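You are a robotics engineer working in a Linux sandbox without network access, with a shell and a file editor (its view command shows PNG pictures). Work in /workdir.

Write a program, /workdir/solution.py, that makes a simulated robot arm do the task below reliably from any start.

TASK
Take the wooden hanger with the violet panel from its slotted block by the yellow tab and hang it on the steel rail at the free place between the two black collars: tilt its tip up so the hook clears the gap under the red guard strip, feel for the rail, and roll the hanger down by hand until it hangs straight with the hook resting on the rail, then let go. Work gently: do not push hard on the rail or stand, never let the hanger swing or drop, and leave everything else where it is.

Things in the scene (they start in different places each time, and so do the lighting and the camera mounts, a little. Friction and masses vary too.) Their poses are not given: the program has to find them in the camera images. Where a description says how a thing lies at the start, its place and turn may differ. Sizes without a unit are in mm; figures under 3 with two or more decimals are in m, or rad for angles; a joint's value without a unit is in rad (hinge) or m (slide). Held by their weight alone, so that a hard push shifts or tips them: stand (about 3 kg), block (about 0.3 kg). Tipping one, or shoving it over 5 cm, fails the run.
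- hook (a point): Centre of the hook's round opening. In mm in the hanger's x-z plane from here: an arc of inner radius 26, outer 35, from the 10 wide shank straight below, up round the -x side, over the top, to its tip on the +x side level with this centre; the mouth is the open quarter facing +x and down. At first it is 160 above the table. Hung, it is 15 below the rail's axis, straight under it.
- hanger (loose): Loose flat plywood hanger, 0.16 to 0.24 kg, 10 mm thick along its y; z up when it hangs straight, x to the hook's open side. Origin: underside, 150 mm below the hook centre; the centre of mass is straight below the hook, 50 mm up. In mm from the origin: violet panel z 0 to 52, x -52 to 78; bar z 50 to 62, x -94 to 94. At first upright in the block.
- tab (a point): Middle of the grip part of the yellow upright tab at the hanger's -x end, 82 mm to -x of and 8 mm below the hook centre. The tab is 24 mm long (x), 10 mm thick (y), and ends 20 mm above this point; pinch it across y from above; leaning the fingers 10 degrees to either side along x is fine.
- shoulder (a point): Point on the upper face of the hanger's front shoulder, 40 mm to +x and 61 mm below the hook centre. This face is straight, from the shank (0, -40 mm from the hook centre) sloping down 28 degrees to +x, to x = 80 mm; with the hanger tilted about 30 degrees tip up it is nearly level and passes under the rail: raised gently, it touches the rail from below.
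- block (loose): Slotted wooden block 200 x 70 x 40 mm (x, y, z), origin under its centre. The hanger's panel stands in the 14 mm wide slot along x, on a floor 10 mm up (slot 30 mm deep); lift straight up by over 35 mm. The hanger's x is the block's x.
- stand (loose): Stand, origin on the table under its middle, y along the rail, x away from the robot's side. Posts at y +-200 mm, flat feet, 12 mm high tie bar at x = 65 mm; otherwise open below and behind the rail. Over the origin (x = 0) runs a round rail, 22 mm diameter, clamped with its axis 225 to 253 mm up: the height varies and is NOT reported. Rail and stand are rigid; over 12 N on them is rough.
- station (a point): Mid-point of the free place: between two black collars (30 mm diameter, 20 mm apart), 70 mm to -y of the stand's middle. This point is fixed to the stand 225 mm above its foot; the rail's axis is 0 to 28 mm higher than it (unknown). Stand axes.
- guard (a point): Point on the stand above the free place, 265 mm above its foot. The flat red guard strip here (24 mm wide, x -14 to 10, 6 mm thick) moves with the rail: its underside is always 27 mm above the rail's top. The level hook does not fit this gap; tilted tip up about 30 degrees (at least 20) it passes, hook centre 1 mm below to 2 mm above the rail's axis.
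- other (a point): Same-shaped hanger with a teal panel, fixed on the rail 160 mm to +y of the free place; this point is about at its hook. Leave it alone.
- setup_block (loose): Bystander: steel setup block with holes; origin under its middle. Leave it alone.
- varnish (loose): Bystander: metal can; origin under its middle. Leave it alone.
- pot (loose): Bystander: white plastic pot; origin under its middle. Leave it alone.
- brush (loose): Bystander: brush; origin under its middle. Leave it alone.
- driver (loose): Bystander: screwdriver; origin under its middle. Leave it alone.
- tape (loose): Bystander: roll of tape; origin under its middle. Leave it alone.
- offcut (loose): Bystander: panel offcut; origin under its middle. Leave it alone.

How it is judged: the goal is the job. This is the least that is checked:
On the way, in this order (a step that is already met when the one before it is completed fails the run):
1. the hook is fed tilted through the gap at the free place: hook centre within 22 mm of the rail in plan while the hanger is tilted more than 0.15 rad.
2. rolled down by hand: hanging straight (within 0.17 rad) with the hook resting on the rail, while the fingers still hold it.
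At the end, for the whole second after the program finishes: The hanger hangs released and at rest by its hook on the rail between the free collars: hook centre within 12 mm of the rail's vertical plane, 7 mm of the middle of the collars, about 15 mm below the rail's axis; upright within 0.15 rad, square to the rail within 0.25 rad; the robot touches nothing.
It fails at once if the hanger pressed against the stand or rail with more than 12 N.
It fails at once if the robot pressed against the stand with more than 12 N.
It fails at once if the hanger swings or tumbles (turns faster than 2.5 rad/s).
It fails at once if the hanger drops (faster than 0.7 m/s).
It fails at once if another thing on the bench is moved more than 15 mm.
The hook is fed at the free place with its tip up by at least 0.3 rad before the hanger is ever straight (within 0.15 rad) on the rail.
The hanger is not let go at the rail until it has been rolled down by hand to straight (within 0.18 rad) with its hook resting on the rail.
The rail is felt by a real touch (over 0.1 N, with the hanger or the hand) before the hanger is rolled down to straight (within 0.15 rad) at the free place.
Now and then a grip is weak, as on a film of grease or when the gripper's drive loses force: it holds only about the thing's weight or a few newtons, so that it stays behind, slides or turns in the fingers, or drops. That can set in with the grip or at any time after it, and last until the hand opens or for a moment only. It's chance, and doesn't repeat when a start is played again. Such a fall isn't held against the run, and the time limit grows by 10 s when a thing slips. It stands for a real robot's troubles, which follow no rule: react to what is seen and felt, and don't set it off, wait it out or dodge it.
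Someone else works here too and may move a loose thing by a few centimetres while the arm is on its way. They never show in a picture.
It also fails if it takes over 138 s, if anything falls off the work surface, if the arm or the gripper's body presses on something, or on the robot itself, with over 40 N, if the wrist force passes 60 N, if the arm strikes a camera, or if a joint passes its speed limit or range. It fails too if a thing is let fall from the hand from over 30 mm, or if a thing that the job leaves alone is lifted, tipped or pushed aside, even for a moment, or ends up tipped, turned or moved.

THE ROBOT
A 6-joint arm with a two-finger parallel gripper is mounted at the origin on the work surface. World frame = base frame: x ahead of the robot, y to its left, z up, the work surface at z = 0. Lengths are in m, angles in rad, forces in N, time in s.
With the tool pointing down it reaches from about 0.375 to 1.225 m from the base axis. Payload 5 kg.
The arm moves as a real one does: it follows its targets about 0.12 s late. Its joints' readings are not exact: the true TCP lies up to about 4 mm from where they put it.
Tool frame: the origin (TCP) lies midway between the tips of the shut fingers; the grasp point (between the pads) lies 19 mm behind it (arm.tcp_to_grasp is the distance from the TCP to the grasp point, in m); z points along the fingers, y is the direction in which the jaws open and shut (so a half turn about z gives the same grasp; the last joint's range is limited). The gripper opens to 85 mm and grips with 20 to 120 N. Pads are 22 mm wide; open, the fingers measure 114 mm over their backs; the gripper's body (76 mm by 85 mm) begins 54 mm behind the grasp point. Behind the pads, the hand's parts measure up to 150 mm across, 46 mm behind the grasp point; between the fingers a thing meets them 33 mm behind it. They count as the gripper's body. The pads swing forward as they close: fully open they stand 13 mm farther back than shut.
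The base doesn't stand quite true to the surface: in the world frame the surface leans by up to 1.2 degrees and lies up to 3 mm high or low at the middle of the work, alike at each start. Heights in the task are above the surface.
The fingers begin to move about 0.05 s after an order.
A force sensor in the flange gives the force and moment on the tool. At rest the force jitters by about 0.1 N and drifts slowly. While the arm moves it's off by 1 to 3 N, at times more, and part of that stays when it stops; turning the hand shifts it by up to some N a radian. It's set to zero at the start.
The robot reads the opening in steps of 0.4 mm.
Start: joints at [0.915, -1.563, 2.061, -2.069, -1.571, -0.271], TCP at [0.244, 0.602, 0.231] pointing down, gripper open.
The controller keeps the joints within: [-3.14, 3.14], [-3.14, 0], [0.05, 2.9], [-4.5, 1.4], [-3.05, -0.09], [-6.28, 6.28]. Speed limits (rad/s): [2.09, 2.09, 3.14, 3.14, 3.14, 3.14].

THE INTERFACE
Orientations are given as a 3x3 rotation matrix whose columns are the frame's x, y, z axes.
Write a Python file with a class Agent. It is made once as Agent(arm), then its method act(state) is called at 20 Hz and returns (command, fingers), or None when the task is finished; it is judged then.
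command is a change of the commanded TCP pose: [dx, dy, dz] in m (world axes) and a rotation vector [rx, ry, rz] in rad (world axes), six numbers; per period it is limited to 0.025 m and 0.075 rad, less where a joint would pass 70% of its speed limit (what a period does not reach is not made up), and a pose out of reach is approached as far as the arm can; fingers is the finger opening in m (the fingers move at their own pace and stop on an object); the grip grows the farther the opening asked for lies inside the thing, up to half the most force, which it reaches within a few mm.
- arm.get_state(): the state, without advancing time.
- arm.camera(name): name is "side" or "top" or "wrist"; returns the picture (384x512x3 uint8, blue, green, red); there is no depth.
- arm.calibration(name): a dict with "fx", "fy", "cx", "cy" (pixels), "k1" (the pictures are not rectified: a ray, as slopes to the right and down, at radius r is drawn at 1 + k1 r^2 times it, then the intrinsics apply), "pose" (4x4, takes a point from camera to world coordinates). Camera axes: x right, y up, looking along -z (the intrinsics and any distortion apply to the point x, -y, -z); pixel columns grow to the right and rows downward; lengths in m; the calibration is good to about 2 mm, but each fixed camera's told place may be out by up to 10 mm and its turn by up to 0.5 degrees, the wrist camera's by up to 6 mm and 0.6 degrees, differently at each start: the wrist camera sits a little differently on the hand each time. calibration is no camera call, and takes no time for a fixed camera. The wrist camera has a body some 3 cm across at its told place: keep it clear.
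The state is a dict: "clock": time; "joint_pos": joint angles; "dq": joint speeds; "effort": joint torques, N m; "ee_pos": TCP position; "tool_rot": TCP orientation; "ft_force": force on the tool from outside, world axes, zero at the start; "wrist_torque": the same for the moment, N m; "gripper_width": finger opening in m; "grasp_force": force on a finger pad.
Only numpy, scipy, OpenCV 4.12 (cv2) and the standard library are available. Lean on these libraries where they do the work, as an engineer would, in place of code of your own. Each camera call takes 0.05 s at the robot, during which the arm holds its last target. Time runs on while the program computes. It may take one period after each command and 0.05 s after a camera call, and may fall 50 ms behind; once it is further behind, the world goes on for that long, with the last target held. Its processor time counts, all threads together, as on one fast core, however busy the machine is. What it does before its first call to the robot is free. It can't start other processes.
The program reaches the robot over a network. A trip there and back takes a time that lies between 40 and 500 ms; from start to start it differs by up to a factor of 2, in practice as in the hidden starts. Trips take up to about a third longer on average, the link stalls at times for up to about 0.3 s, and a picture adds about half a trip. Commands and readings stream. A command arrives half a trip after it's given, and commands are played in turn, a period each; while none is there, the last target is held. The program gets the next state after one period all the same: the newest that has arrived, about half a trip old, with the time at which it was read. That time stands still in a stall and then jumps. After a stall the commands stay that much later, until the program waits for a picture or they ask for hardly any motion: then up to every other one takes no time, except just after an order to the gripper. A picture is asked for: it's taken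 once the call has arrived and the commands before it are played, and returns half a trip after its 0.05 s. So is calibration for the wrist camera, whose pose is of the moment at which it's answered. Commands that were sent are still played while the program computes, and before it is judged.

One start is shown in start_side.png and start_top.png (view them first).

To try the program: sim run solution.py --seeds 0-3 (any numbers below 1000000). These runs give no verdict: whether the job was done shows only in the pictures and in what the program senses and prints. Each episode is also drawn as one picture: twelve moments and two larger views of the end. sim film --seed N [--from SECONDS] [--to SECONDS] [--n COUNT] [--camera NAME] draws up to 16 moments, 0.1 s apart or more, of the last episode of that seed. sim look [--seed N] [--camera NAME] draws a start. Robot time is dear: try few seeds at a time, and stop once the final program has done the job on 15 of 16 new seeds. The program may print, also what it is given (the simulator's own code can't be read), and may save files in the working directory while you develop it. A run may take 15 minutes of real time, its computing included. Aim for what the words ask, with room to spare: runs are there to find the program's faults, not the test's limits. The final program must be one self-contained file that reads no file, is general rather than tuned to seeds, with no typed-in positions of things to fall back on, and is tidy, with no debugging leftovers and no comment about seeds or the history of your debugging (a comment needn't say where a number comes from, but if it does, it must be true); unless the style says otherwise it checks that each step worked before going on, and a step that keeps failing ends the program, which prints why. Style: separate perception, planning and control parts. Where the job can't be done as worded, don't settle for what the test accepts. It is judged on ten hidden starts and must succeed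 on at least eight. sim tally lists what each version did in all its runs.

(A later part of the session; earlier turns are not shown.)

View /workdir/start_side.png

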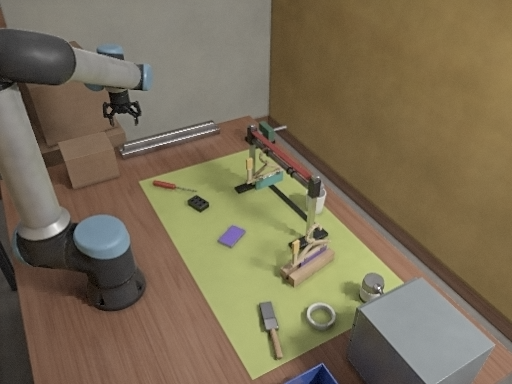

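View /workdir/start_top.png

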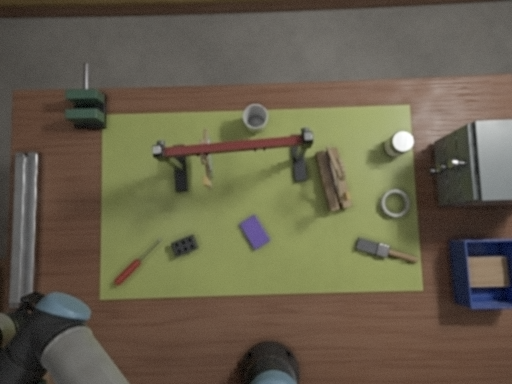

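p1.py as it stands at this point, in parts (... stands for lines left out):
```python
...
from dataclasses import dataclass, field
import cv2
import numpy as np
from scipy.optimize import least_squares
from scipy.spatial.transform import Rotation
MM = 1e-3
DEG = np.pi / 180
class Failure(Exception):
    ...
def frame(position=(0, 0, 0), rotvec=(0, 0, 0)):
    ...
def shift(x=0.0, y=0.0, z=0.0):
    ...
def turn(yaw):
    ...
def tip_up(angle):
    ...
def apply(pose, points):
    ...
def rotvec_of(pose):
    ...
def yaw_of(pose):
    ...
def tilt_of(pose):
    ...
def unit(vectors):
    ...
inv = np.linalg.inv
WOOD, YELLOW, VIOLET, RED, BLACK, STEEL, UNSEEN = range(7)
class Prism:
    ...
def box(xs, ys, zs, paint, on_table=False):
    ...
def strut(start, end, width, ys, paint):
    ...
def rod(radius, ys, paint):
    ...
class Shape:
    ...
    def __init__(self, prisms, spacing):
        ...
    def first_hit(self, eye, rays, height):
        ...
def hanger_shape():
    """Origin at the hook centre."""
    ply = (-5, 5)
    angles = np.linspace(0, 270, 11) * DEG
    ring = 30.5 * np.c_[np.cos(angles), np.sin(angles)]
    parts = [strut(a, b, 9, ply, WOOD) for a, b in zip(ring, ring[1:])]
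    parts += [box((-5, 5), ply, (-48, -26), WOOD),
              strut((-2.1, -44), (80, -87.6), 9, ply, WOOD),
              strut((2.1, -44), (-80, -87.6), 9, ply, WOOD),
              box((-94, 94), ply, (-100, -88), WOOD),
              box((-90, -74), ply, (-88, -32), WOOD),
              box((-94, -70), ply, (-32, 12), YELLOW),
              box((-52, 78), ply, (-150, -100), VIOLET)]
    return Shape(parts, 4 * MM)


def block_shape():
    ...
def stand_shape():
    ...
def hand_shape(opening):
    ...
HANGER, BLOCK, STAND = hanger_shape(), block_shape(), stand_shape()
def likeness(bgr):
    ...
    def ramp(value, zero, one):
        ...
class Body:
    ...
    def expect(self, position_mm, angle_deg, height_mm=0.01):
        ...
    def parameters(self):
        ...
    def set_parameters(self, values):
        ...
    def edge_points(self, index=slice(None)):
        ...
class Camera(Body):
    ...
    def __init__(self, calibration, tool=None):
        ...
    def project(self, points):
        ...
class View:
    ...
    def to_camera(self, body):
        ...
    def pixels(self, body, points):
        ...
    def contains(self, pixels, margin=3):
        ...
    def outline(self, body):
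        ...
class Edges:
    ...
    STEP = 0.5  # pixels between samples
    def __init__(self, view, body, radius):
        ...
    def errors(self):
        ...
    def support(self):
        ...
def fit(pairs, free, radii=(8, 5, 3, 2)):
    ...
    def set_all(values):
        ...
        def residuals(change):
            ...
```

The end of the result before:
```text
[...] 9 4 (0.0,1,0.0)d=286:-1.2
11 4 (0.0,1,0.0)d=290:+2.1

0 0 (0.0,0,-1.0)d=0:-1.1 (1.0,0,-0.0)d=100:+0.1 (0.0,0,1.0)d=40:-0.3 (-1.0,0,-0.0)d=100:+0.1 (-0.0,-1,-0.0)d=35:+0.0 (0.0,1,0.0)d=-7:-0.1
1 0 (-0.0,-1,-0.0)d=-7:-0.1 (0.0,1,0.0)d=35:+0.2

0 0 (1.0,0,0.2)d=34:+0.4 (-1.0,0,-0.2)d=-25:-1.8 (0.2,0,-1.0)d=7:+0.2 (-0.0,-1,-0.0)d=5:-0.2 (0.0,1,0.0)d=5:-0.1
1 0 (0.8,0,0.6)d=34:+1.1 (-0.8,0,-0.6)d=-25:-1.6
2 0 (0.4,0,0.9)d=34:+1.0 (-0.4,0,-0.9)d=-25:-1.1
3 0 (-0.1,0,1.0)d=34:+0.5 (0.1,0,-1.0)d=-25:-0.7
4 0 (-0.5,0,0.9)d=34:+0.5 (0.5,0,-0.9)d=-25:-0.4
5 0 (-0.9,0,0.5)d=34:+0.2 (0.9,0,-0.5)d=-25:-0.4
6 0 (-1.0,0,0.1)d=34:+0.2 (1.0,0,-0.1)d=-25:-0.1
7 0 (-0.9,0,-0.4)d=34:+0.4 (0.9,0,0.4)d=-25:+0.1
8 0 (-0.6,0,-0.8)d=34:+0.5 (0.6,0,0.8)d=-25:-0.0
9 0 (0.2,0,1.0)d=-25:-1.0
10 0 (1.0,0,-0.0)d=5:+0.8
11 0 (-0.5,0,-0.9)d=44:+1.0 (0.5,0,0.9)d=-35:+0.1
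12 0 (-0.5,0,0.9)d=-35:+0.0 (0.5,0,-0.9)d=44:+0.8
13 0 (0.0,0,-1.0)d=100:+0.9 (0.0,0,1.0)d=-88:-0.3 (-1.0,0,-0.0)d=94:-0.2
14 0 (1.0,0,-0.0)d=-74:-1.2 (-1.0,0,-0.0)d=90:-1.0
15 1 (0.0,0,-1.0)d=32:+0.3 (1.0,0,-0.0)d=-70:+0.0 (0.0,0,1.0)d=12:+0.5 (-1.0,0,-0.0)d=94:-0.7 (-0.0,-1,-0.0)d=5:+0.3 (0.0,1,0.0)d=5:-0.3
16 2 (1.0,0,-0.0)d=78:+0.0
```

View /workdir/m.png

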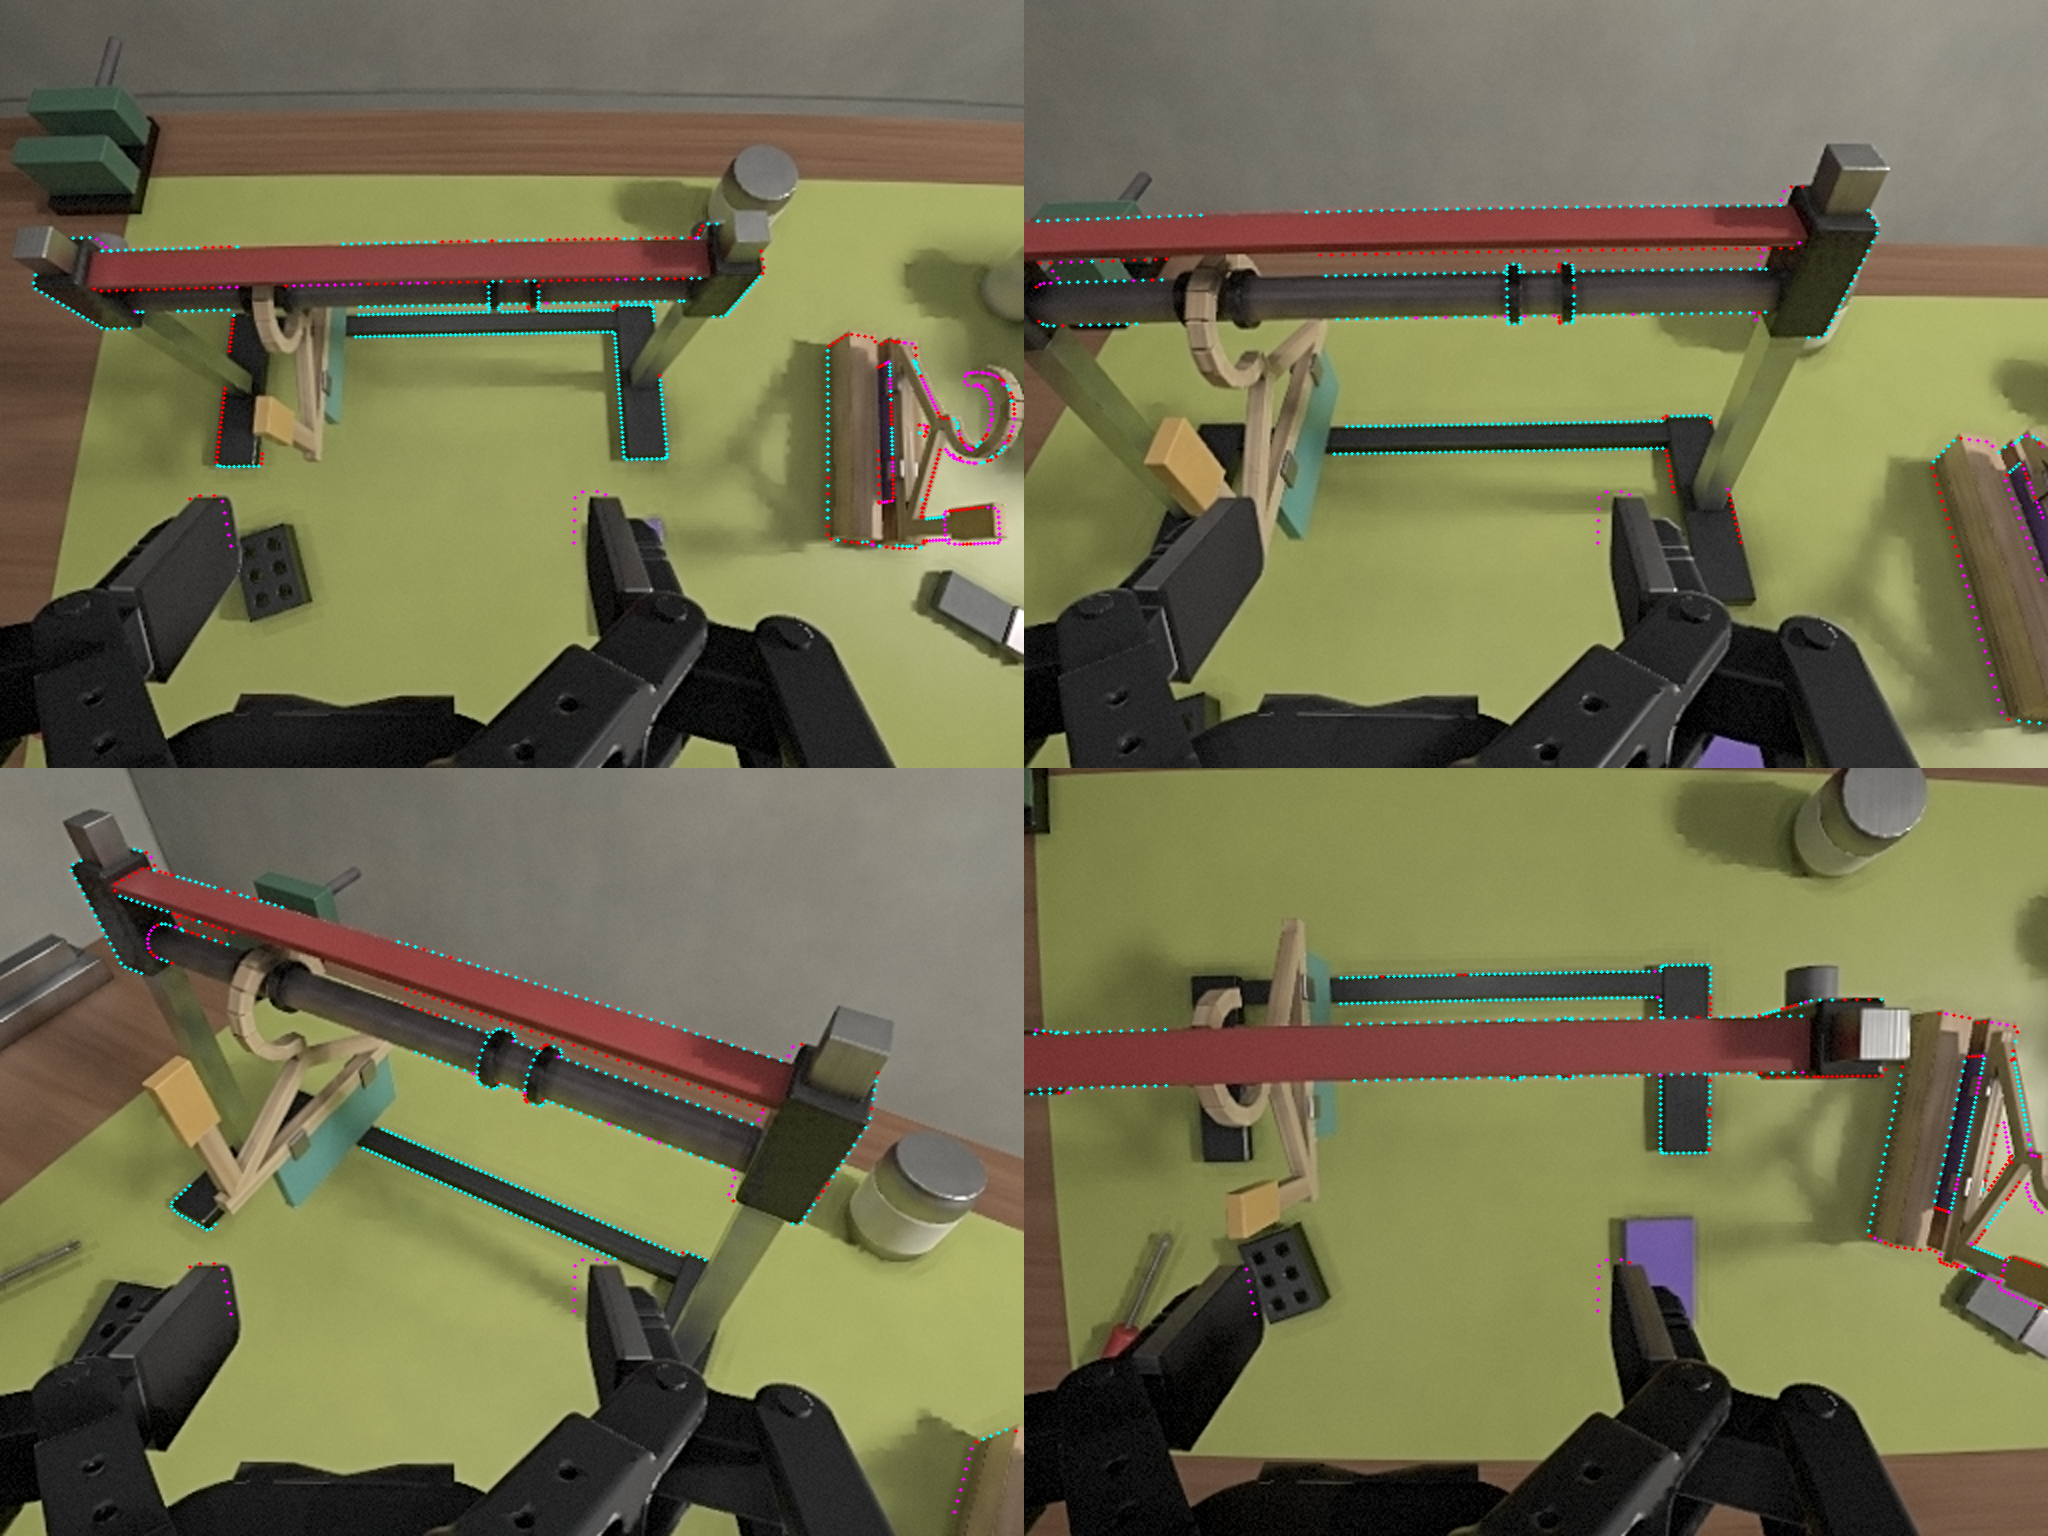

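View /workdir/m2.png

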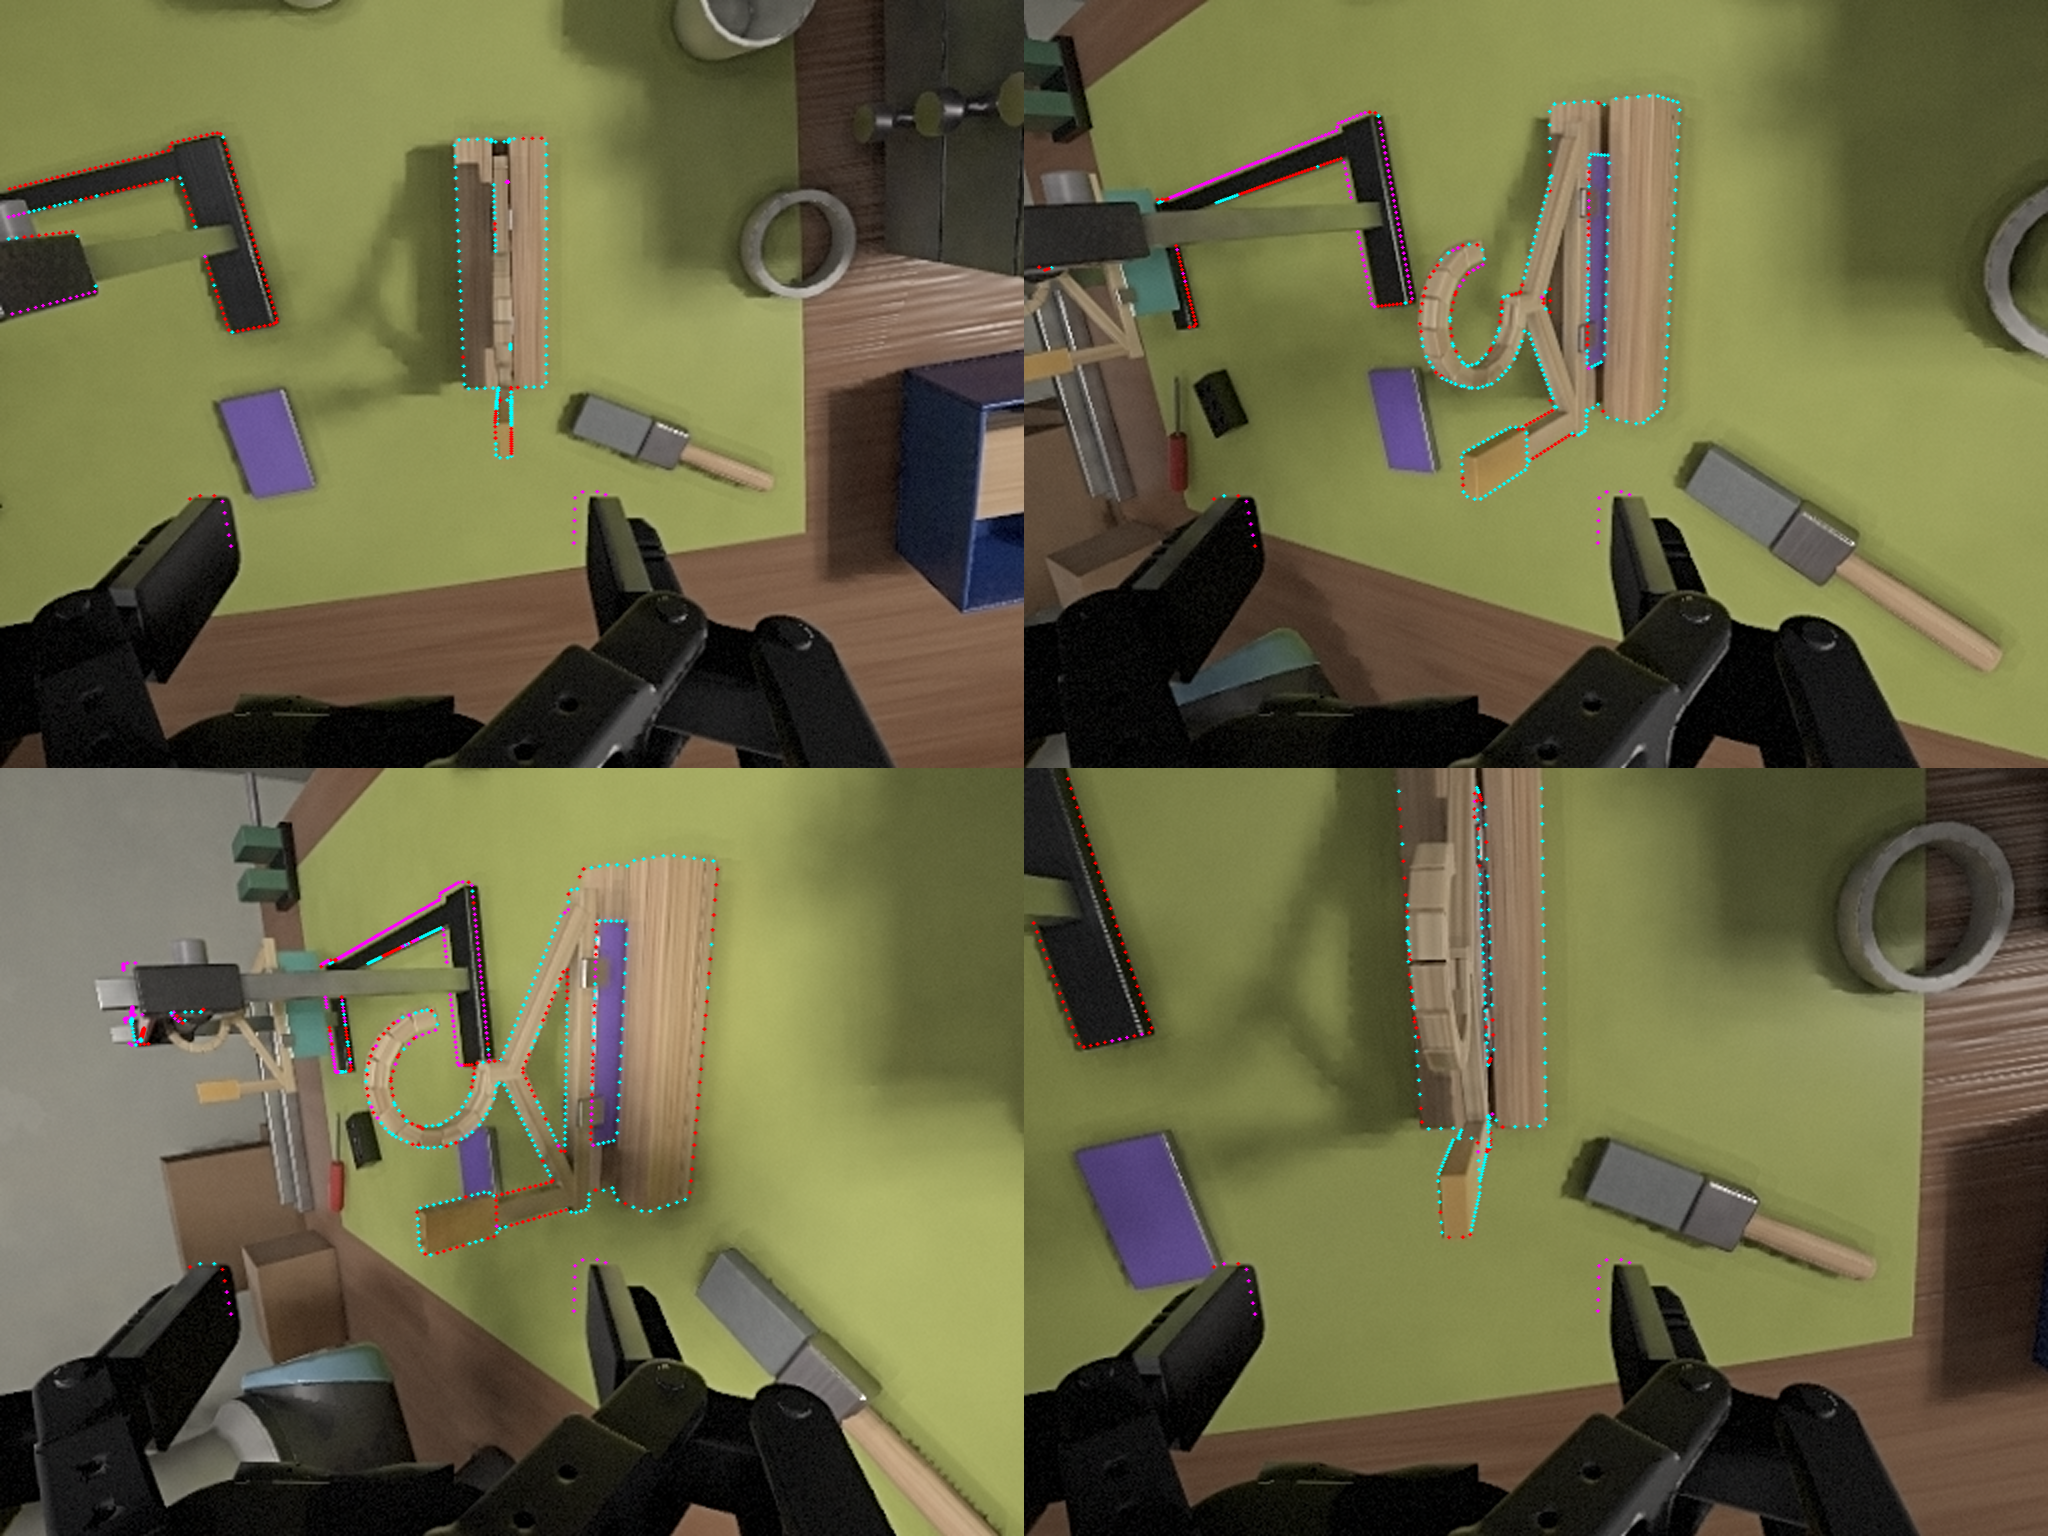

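```bash
cd /workdir; python3 - <<'E'
s=open('p1.py').read()
s=s.replace("ring = 30.5 * np.c_","ring = 31.2 * np.c_").replace("strut((-2.1, -44), (80, -87.6), 9,","strut((-2.3, -44.4), (80, -88.2), 10,").replace("strut((2.1, -44), (-80, -87.6), 9,","strut((2.3, -44.4), (-80, -88.2), 10,").replace("box((-90, -74), ply","box((-89, -75), ply")
open('p1.py','w').write(s)
E
cat > t2.py <<'E'
import pickle,time,p1 as S,viz,faces
from p1 import *
np.set_printoptions(precision=2,suppress=True,linewidth=150)
V,log=pickle.load(open('d/e1.pkl','rb'))
def fk(q,p=[0.181,0.613,0.571,0.174,0.12,0.29]):
    d=[p[0],0,0,p[3],p[4],p[5]];a=[0,-p[1],-p[2],0,0,0];al=[np.pi/2,0,0,np.pi/2,-np.pi/2,0]
    T=np.diag([-1.,-1,1,1])
    for i in range(6):
        c,s,ca,sa=np.cos(q[i]),np.sin(q[i]),np.cos(al[i]),np.sin(al[i])
        T=T@np.array([[c,-s*ca,s*sa,a[i]*c],[s,c*ca,-c*sa,a[i]*s],[0,sa,ca,d[i]],[0,0,0,1]])
    return T@turn(-np.pi/2)
class P:
    def __init__(s,f): s.v=np.zeros(7);s.f=f
    def parameters(s): return s.v.copy()
    def set_parameters(s,v): s.v=v.copy();s.f(v)
for useI,useJ,useH in((0,0,0),(1,0,0),(0,1,0),(0,1,1),(1,1,0),(1,1,1)):
    vs,cam,hand,st,bl,hg=pickle.load(open('d/t1.pkl','rb')); hg.shape=HANGER
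    f0,c0,k0=cam.focal.copy(),cam.centre.copy(),cam.k1
    def si(v): cam.focal=f0*(1+.01*v[0]);cam.centre=c0+3*v[1:3];cam.k1=k0+.01*v[3]
    Q={n:min(log,key=lambda s:np.abs(s['ee_pos']-v.tool[:3,3]).sum())['joint_pos'] for n,v in vs.items()}
    T0={n:v.tool@inv(fk(Q[n])) for n,v in vs.items()}
    def sj(v):
        for n in vs: vs[n].tool=T0[n]@fk(Q[n]+.003*v[:6])
    I,J=P(si),P(sj)
    pr=[(vs[n],b) for n in 's0 s1 s2 s3 h0 h1 h2 h3'.split() for b in (st,bl,hg)]
    hp=[(vs[n],hand) for n in 's0 s1 s2 s3 h0 h1 h2 h3'.split()]
    fit(pr+hp*useH,[st,bl,hg,cam]+[I]*useI+[J]*useJ,(10,8,5,3,2,2))
    print(useI,useJ,useH,'I',I.v[:4]*[1,3,3,.01],'J mrad',J.v[:6]*3)
    for b in (cam,st,bl,hg): print('  ',b.parameters()*b.prior[2]/np.r_[[MM]*3,[DEG]*3,MM],b.pose[:3,3]*1e3,rotvec_of(b.pose)/DEG,b.height)
    es=[Edges(v,b,2) for v,b in pr]
    print('  med',np.median(np.concatenate([abs(e.errors())[e.weight>.1] for e in es])),np.array([e.support() for e in es]))
    e=Edges(vs['h0'],hand,10);print('  hand',e.errors())
faces.faces(S,pr+hp)
E
OMP_NUM_THREADS=1 python3 t2.py
```

```text
0 0 0 I [0. 0. 0. 0.] J mrad [0. 0. 0. 0. 0. 0.]
   [-0.88  0.17 -2.25  0.01 -0.03 -1.11  0.  ] [  79.83   24.15 -140.91] [116.22 118.38  18.76] 0.0
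   [ 3.54 -4.45 -7.54  0.23  0.63  0.1  -9.47] [617.33 106.54 232.46] [0.23 0.63 1.25] 0.23053283322184198
   [0.04 3.68 0.86 0.95 0.6  0.01 0.  ] [ 554.88 -249.77    0.86] [ 1.    0.53 -8.41] 1.271250996306701e-22
   [-7.59  3.57  1.98 -0.26  0.68  0.03  0.  ] [ 547.31 -248.75  161.98] [-0.21  0.7  -8.39] 7.2300095019356185e-22
  med 0.38325417786836957 [0.8  0.9  0.63 0.78 0.88 0.6  0.74 0.1  0.   0.95 0.97 0.76 0.95 1.   0.94 0.92 0.94 0.92 0.57 0.83 0.84 1.   0.96 0.91]
  hand [ 7.59  3.99  3.91  5.27  0.88  0.96  1.23  1.34 -9.6   6.77  6.97  0.91  1.19  1.    0.62  0.79]
1 0 0 I [-0.57  1.9  -2.16  0.  ] J mrad [0. 0. 0. 0. 0. 0.]
   [ 0.68  0.54 -3.49  0.47 -0.26 -1.13  0.  ] [  79.79   25.7  -139.62] [116.41 118.53  18.07] 1.3765824696032669e-22
   [ 4.21 -5.28 -7.16  0.25  0.58  0.12 -9.43] [618.02 105.72 232.84] [0.25 0.58 1.26] 0.23056680609811506
   [ 1.04  2.88  0.8   1.03  0.53 -0.05  0.  ] [ 555.75 -250.71    0.8 ] [ 1.07  0.45 -8.47] 1.8546866419110916e-22
   [-6.78  2.47  1.76 -0.18  0.6  -0.08  0.  ] [ 547.96 -249.97  161.76] [-0.13  0.61 -8.5 ] 5.910103201372828e-23
  med 0.3835861012339646 [0.8  0.92 0.7  0.81 0.9  0.65 0.84 0.45 0.   0.93 0.96 0.81 0.97 0.96 0.86 0.98 0.94 0.91 0.77 0.92 0.84 0.98 0.97 0.92]
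  hand [ 9.14  9.38  2.49  1.55 -2.82 -2.72 -2.47 -2.42  0.4   5.52  5.62  3.46  3.47  3.11  3.01  3.04]
0 1 0 I [0. 0. 0. 0.] J mrad [-0.11  1.53  1.35  2.55 -0.27  2.36]
   [-1.88  0.7  -1.77  0.17 -0.14 -0.85 -0.  ] [  80.49   23.14 -141.2 ] [116.58 118.15  18.54] -2.325777872987933e-23
   [  3.19  -3.59  -9.31   0.33   0.9    0.22 -12.23] [616.96 107.38 230.69] [0.32 0.9  1.36] 0.22777162221767802
   [-0.13  5.28  1.13  0.8   0.77  0.13  0.  ] [ 554.95 -248.15    1.13] [ 0.86  0.71 -8.3 ] 2.4280578349329258e-22
   [-7.16  4.89  1.95  0.06  0.82  0.17 -0.  ] [ 547.93 -247.51  161.95] [ 0.12  0.82 -8.25] -2.4327132373335606e-22
  med 0.2789589762687724 [0.87 0.9  0.73 0.8  0.98 0.55 0.79 0.3  0.   0.93 0.96 0.82 0.96 1.   0.95 0.9  0.95 0.94 0.85 0.87 0.84 1.   0.93 0.87]
  hand [ 5.69  2.98  2.96  3.04  2.09  2.11  2.16  2.17 -3.93  4.88  4.98  0.17 -0.05 -0.38 -0.4  -0.28]
0 1 1 I [0. 0. 0. 0.] J mrad [-0.12 -0.13  2.73  2.23 -0.29  1.5 ]
   [-1.48  1.85 -2.07  0.17 -0.12 -0.89 -0.  ] [  81.48   23.54 -140.56] [116.53 118.21  18.56] -2.315231043685159e-22
   [  3.51  -3.74  -8.86   0.28   0.82   0.19 -11.87] [617.28 107.25 231.14] [0.28 0.83 1.34] 0.22813093599685436
   [0.54 5.48 1.36 0.88 0.69 0.06 0.  ] [ 555.64 -248.06    1.36] [ 0.93  0.63 -8.36] 4.815204079107083e-22
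   [-6.32  5.05  2.04  0.15  0.88  0.26 -0.  ] [ 548.79 -247.48  162.04] [ 0.22  0.87 -8.17] -2.420472734227973e-22
  med 0.2937348783016264 [0.84 0.91 0.77 0.8  0.98 0.36 0.77 0.45 0.   0.95 0.94 0.79 0.97 1.   0.93 0.92 0.96 0.94 0.81 0.82 0.85 1.   0.93 0.87]
  hand [4.4  0.21 0.11 1.05 0.95 1.03 1.12 1.18 0.96 2.35 2.48 0.56 0.41 0.06 0.12 0.13]
1 1 0 I [ 0.2   0.93 -0.71  0.  ] J mrad [-0.08  0.84  2.05  2.32 -0.54  2.37]
   [-0.9   0.96 -0.13  0.33 -0.24 -0.87 -0.  ] [  81.25   24.13 -142.68] [116.62 118.22  18.28] -1.1554415961849184e-22
   [  3.37  -4.06  -9.01   0.31   0.89   0.21 -11.98] [617.15 106.92 230.99] [0.3  0.89 1.35] 0.22801851513417384
   [0.21 4.99 1.   0.91 0.79 0.08 0.  ] [ 555.24 -248.5     1.  ] [ 0.97  0.72 -8.34] 5.713007751177059e-22
   [-6.95  4.5   1.85  0.05  0.78  0.16 -0.  ] [ 548.09 -247.93  161.85] [ 0.11  0.77 -8.26] -1.9405728224237726e-22
  med 0.2817793190479304 [0.87 0.9  0.73 0.81 0.98 0.45 0.8  0.4  0.   0.93 0.97 0.83 0.96 1.   0.94 0.91 0.95 0.94 0.86 0.8  0.84 1.   0.93 0.87]
  hand [5.81 2.57 2.48 2.4  1.53 1.54 1.6  1.61 1.46 4.53 4.7  2.12 1.88 1.46 1.54 1.57]
1 1 1 I [-0.22  1.28 -2.43  0.  ] J mrad [-0.12  0.68  3.2   0.25  0.14  2.07]
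   [-1.37  2.   -2.95  0.52 -0.32 -0.86 -0.  ] [  81.34   23.65 -139.68] [116.72 118.27  17.99] -1.7284894840530684e-22
   [  3.76  -3.39  -9.48   0.27   0.87   0.24 -11.68] [617.52 107.6  230.52] [0.26 0.87 1.39] 0.2283245947127007
   [0.73 5.41 0.53 0.83 0.66 0.08 0.  ] [ 555.81 -248.16    0.53] [ 0.88  0.6  -8.35] 2.2556420714180843e-22
   [-6.39  4.84  1.28  0.14  0.79  0.13  0.  ] [ 548.68 -247.68  161.28] [ 0.2   0.78 -8.3 ] 2.1921370899557326e-22
  med 0.2836473882198384 [0.86 0.93 0.74 0.84 0.98 0.5  0.78 0.4  0.   0.94 0.96 0.85 0.97 1.   0.93 0.92 0.95 0.95 0.85 0.87 0.84 1.   0.93 0.86]
  hand [ 5.16  3.88 -0.02  0.08 -0.03  0.04  0.12  0.19  1.13  2.26  2.44  0.45  0.34 -0.17  0.07  0.02]
0 5 (0.8,0,0.6)d=11:-0.4 (0.6,0,0.8)d=11:+0.1 (-0.9,0,-0.4)d=11:-0.4
1 4 (0.8,0,0.6)d=15:-0.1 (0.6,0,0.8)d=15:-0.4 (-0.8,0,-0.6)d=15:-0.5 (-0.6,0,-0.8)d=15:-0.5 (-0.0,-1,-0.0)d=16:+0.1 (0.0,1,0.0)d=-10:-0.7
2 4 (-0.0,-1,-0.0)d=-10:+0.0 (0.0,1,0.0)d=16:-0.2
3 3 (0.0,0,-1.0)d=-38:-1.4 (1.0,0,-0.0)d=10:-0.4 (0.0,0,1.0)d=44:+0.1 (-1.0,0,-0.0)d=14:-0.2
4 4 (0.0,0,-1.0)d=0:-0.1 (1.0,0,-0.0)d=75:-0.2 (0.0,0,1.0)d=12:-0.2 (-1.0,0,-0.0)d=-55:-0.3
6 4 (0.0,0,-1.0)d=18:-1.0 (1.0,0,-0.0)d=16:-0.1 (0.0,0,1.0)d=50:+0.1 (-1.0,0,-0.0)d=16:+0.7 (-0.0,-1,-0.0)d=146:-1.1
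8 4 (1.0,0,-0.0)d=80:-0.0 (-1.0,0,-0.0)d=80:+0.1 (-0.0,-1,-0.0)d=150:+0.0 (0.0,1,0.0)d=-110:-0.6
9 4 (0.0,1,0.0)d=286:-1.9
11 4 (0.0,1,0.0)d=290:+0.7

0 0 (0.0,0,-1.0)d=0:+0.5 (1.0,0,-0.0)d=100:+0.0 (0.0,0,1.0)d=40:+0.3 (-1.0,0,-0.0)d=100:+0.0 (-0.0,-1,-0.0)d=35:-0.2 (0.0,1,0.0)d=-7:-0.4
1 0 (-0.0,-1,-0.0)d=-7:-0.2 (0.0,1,0.0)d=35:-0.2

0 0 (1.0,0,0.2)d=35:+0.0 (-1.0,0,-0.2)d=-26:-0.7 (0.2,0,-1.0)d=7:-0.9 (-0.0,-1,-0.0)d=5:+0.0 (0.0,1,0.0)d=5:-0.0
1 0 (0.8,0,0.6)d=35:+0.2 (-0.8,0,-0.6)d=-26:-0.7
2 0 (0.4,0,0.9)d=35:+0.5 (-0.4,0,-0.9)d=-26:-0.5
3 0 (-0.1,0,1.0)d=35:+0.0 (0.1,0,-1.0)d=-26:-0.6
4 0 (-0.5,0,0.9)d=35:+0.2 (0.5,0,-0.9)d=-26:-0.4
5 0 (-0.9,0,0.5)d=35:+0.0 (0.9,0,-0.5)d=-26:-0.4
6 0 (-1.0,0,0.1)d=35:-0.3 (1.0,0,-0.1)d=-26:-0.2
7 0 (-0.9,0,-0.4)d=35:-0.2 (0.9,0,0.4)d=-26:-0.0
8 0 (-0.6,0,-0.8)d=35:-0.2 (0.6,0,0.8)d=-26:-0.0
9 0 (-0.2,0,-1.0)d=35:-0.2 (0.2,0,1.0)d=-26:-0.4
10 0 (1.0,0,-0.0)d=5:+0.2
11 0 (-0.5,0,-0.9)d=45:-0.3 (0.5,0,0.9)d=-35:+0.1
12 0 (-0.5,0,0.9)d=-35:-0.3 (0.5,0,-0.9)d=45:-0.5
13 0 (0.0,0,-1.0)d=100:+1.8 (1.0,0,-0.0)d=94:-0.2 (0.0,0,1.0)d=-88:-0.2 (-1.0,0,-0.0)d=94:+0.3
14 0 (1.0,0,-0.0)d=-75:-0.8 (-1.0,0,-0.0)d=89:-0.1
15 1 (0.0,0,-1.0)d=32:+1.0 (1.0,0,-0.0)d=-70:-0.7 (0.0,0,1.0)d=12:-0.3 (-1.0,0,-0.0)d=94:-0.4 (-0.0,-1,-0.0)d=5:+0.0 (0.0,1,0.0)d=5:+0.1
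16 2 (1.0,0,-0.0)d=78:-0.1 (-1.0,0,-0.0)d=52:+0.5

1 4 (1.0,0,-0.0)d=11:-0.6 (0.0,1,0.0)d=-42:+0.5
3 4 (-0.0,-1,-0.0)d=-42:+0.1
```

```bash
cd /workdir; mkdir -p tops; time (for s in $(seq 0 59); do f=$(sim look --seed $s --camera top | sed 's/picture: //'); mv $f tops/$s.png; done); python3 -c "
import cv2,numpy as np
im=[cv2.imread(f'tops/{i}.png')[70:310,60:460] for i in range(12,60)]
cv2.imwrite('m.png',cv2.resize(np.vstack([np.hstack(im[i:i+6]) for i in range(0,48,6)]),None,fx=.83,fy=.83,interpolation=cv2.INTER_AREA))"
```

View /workdir/m.png

```text

real	1m30.773s
user	0m1.709s
sys	0m0.515s
```

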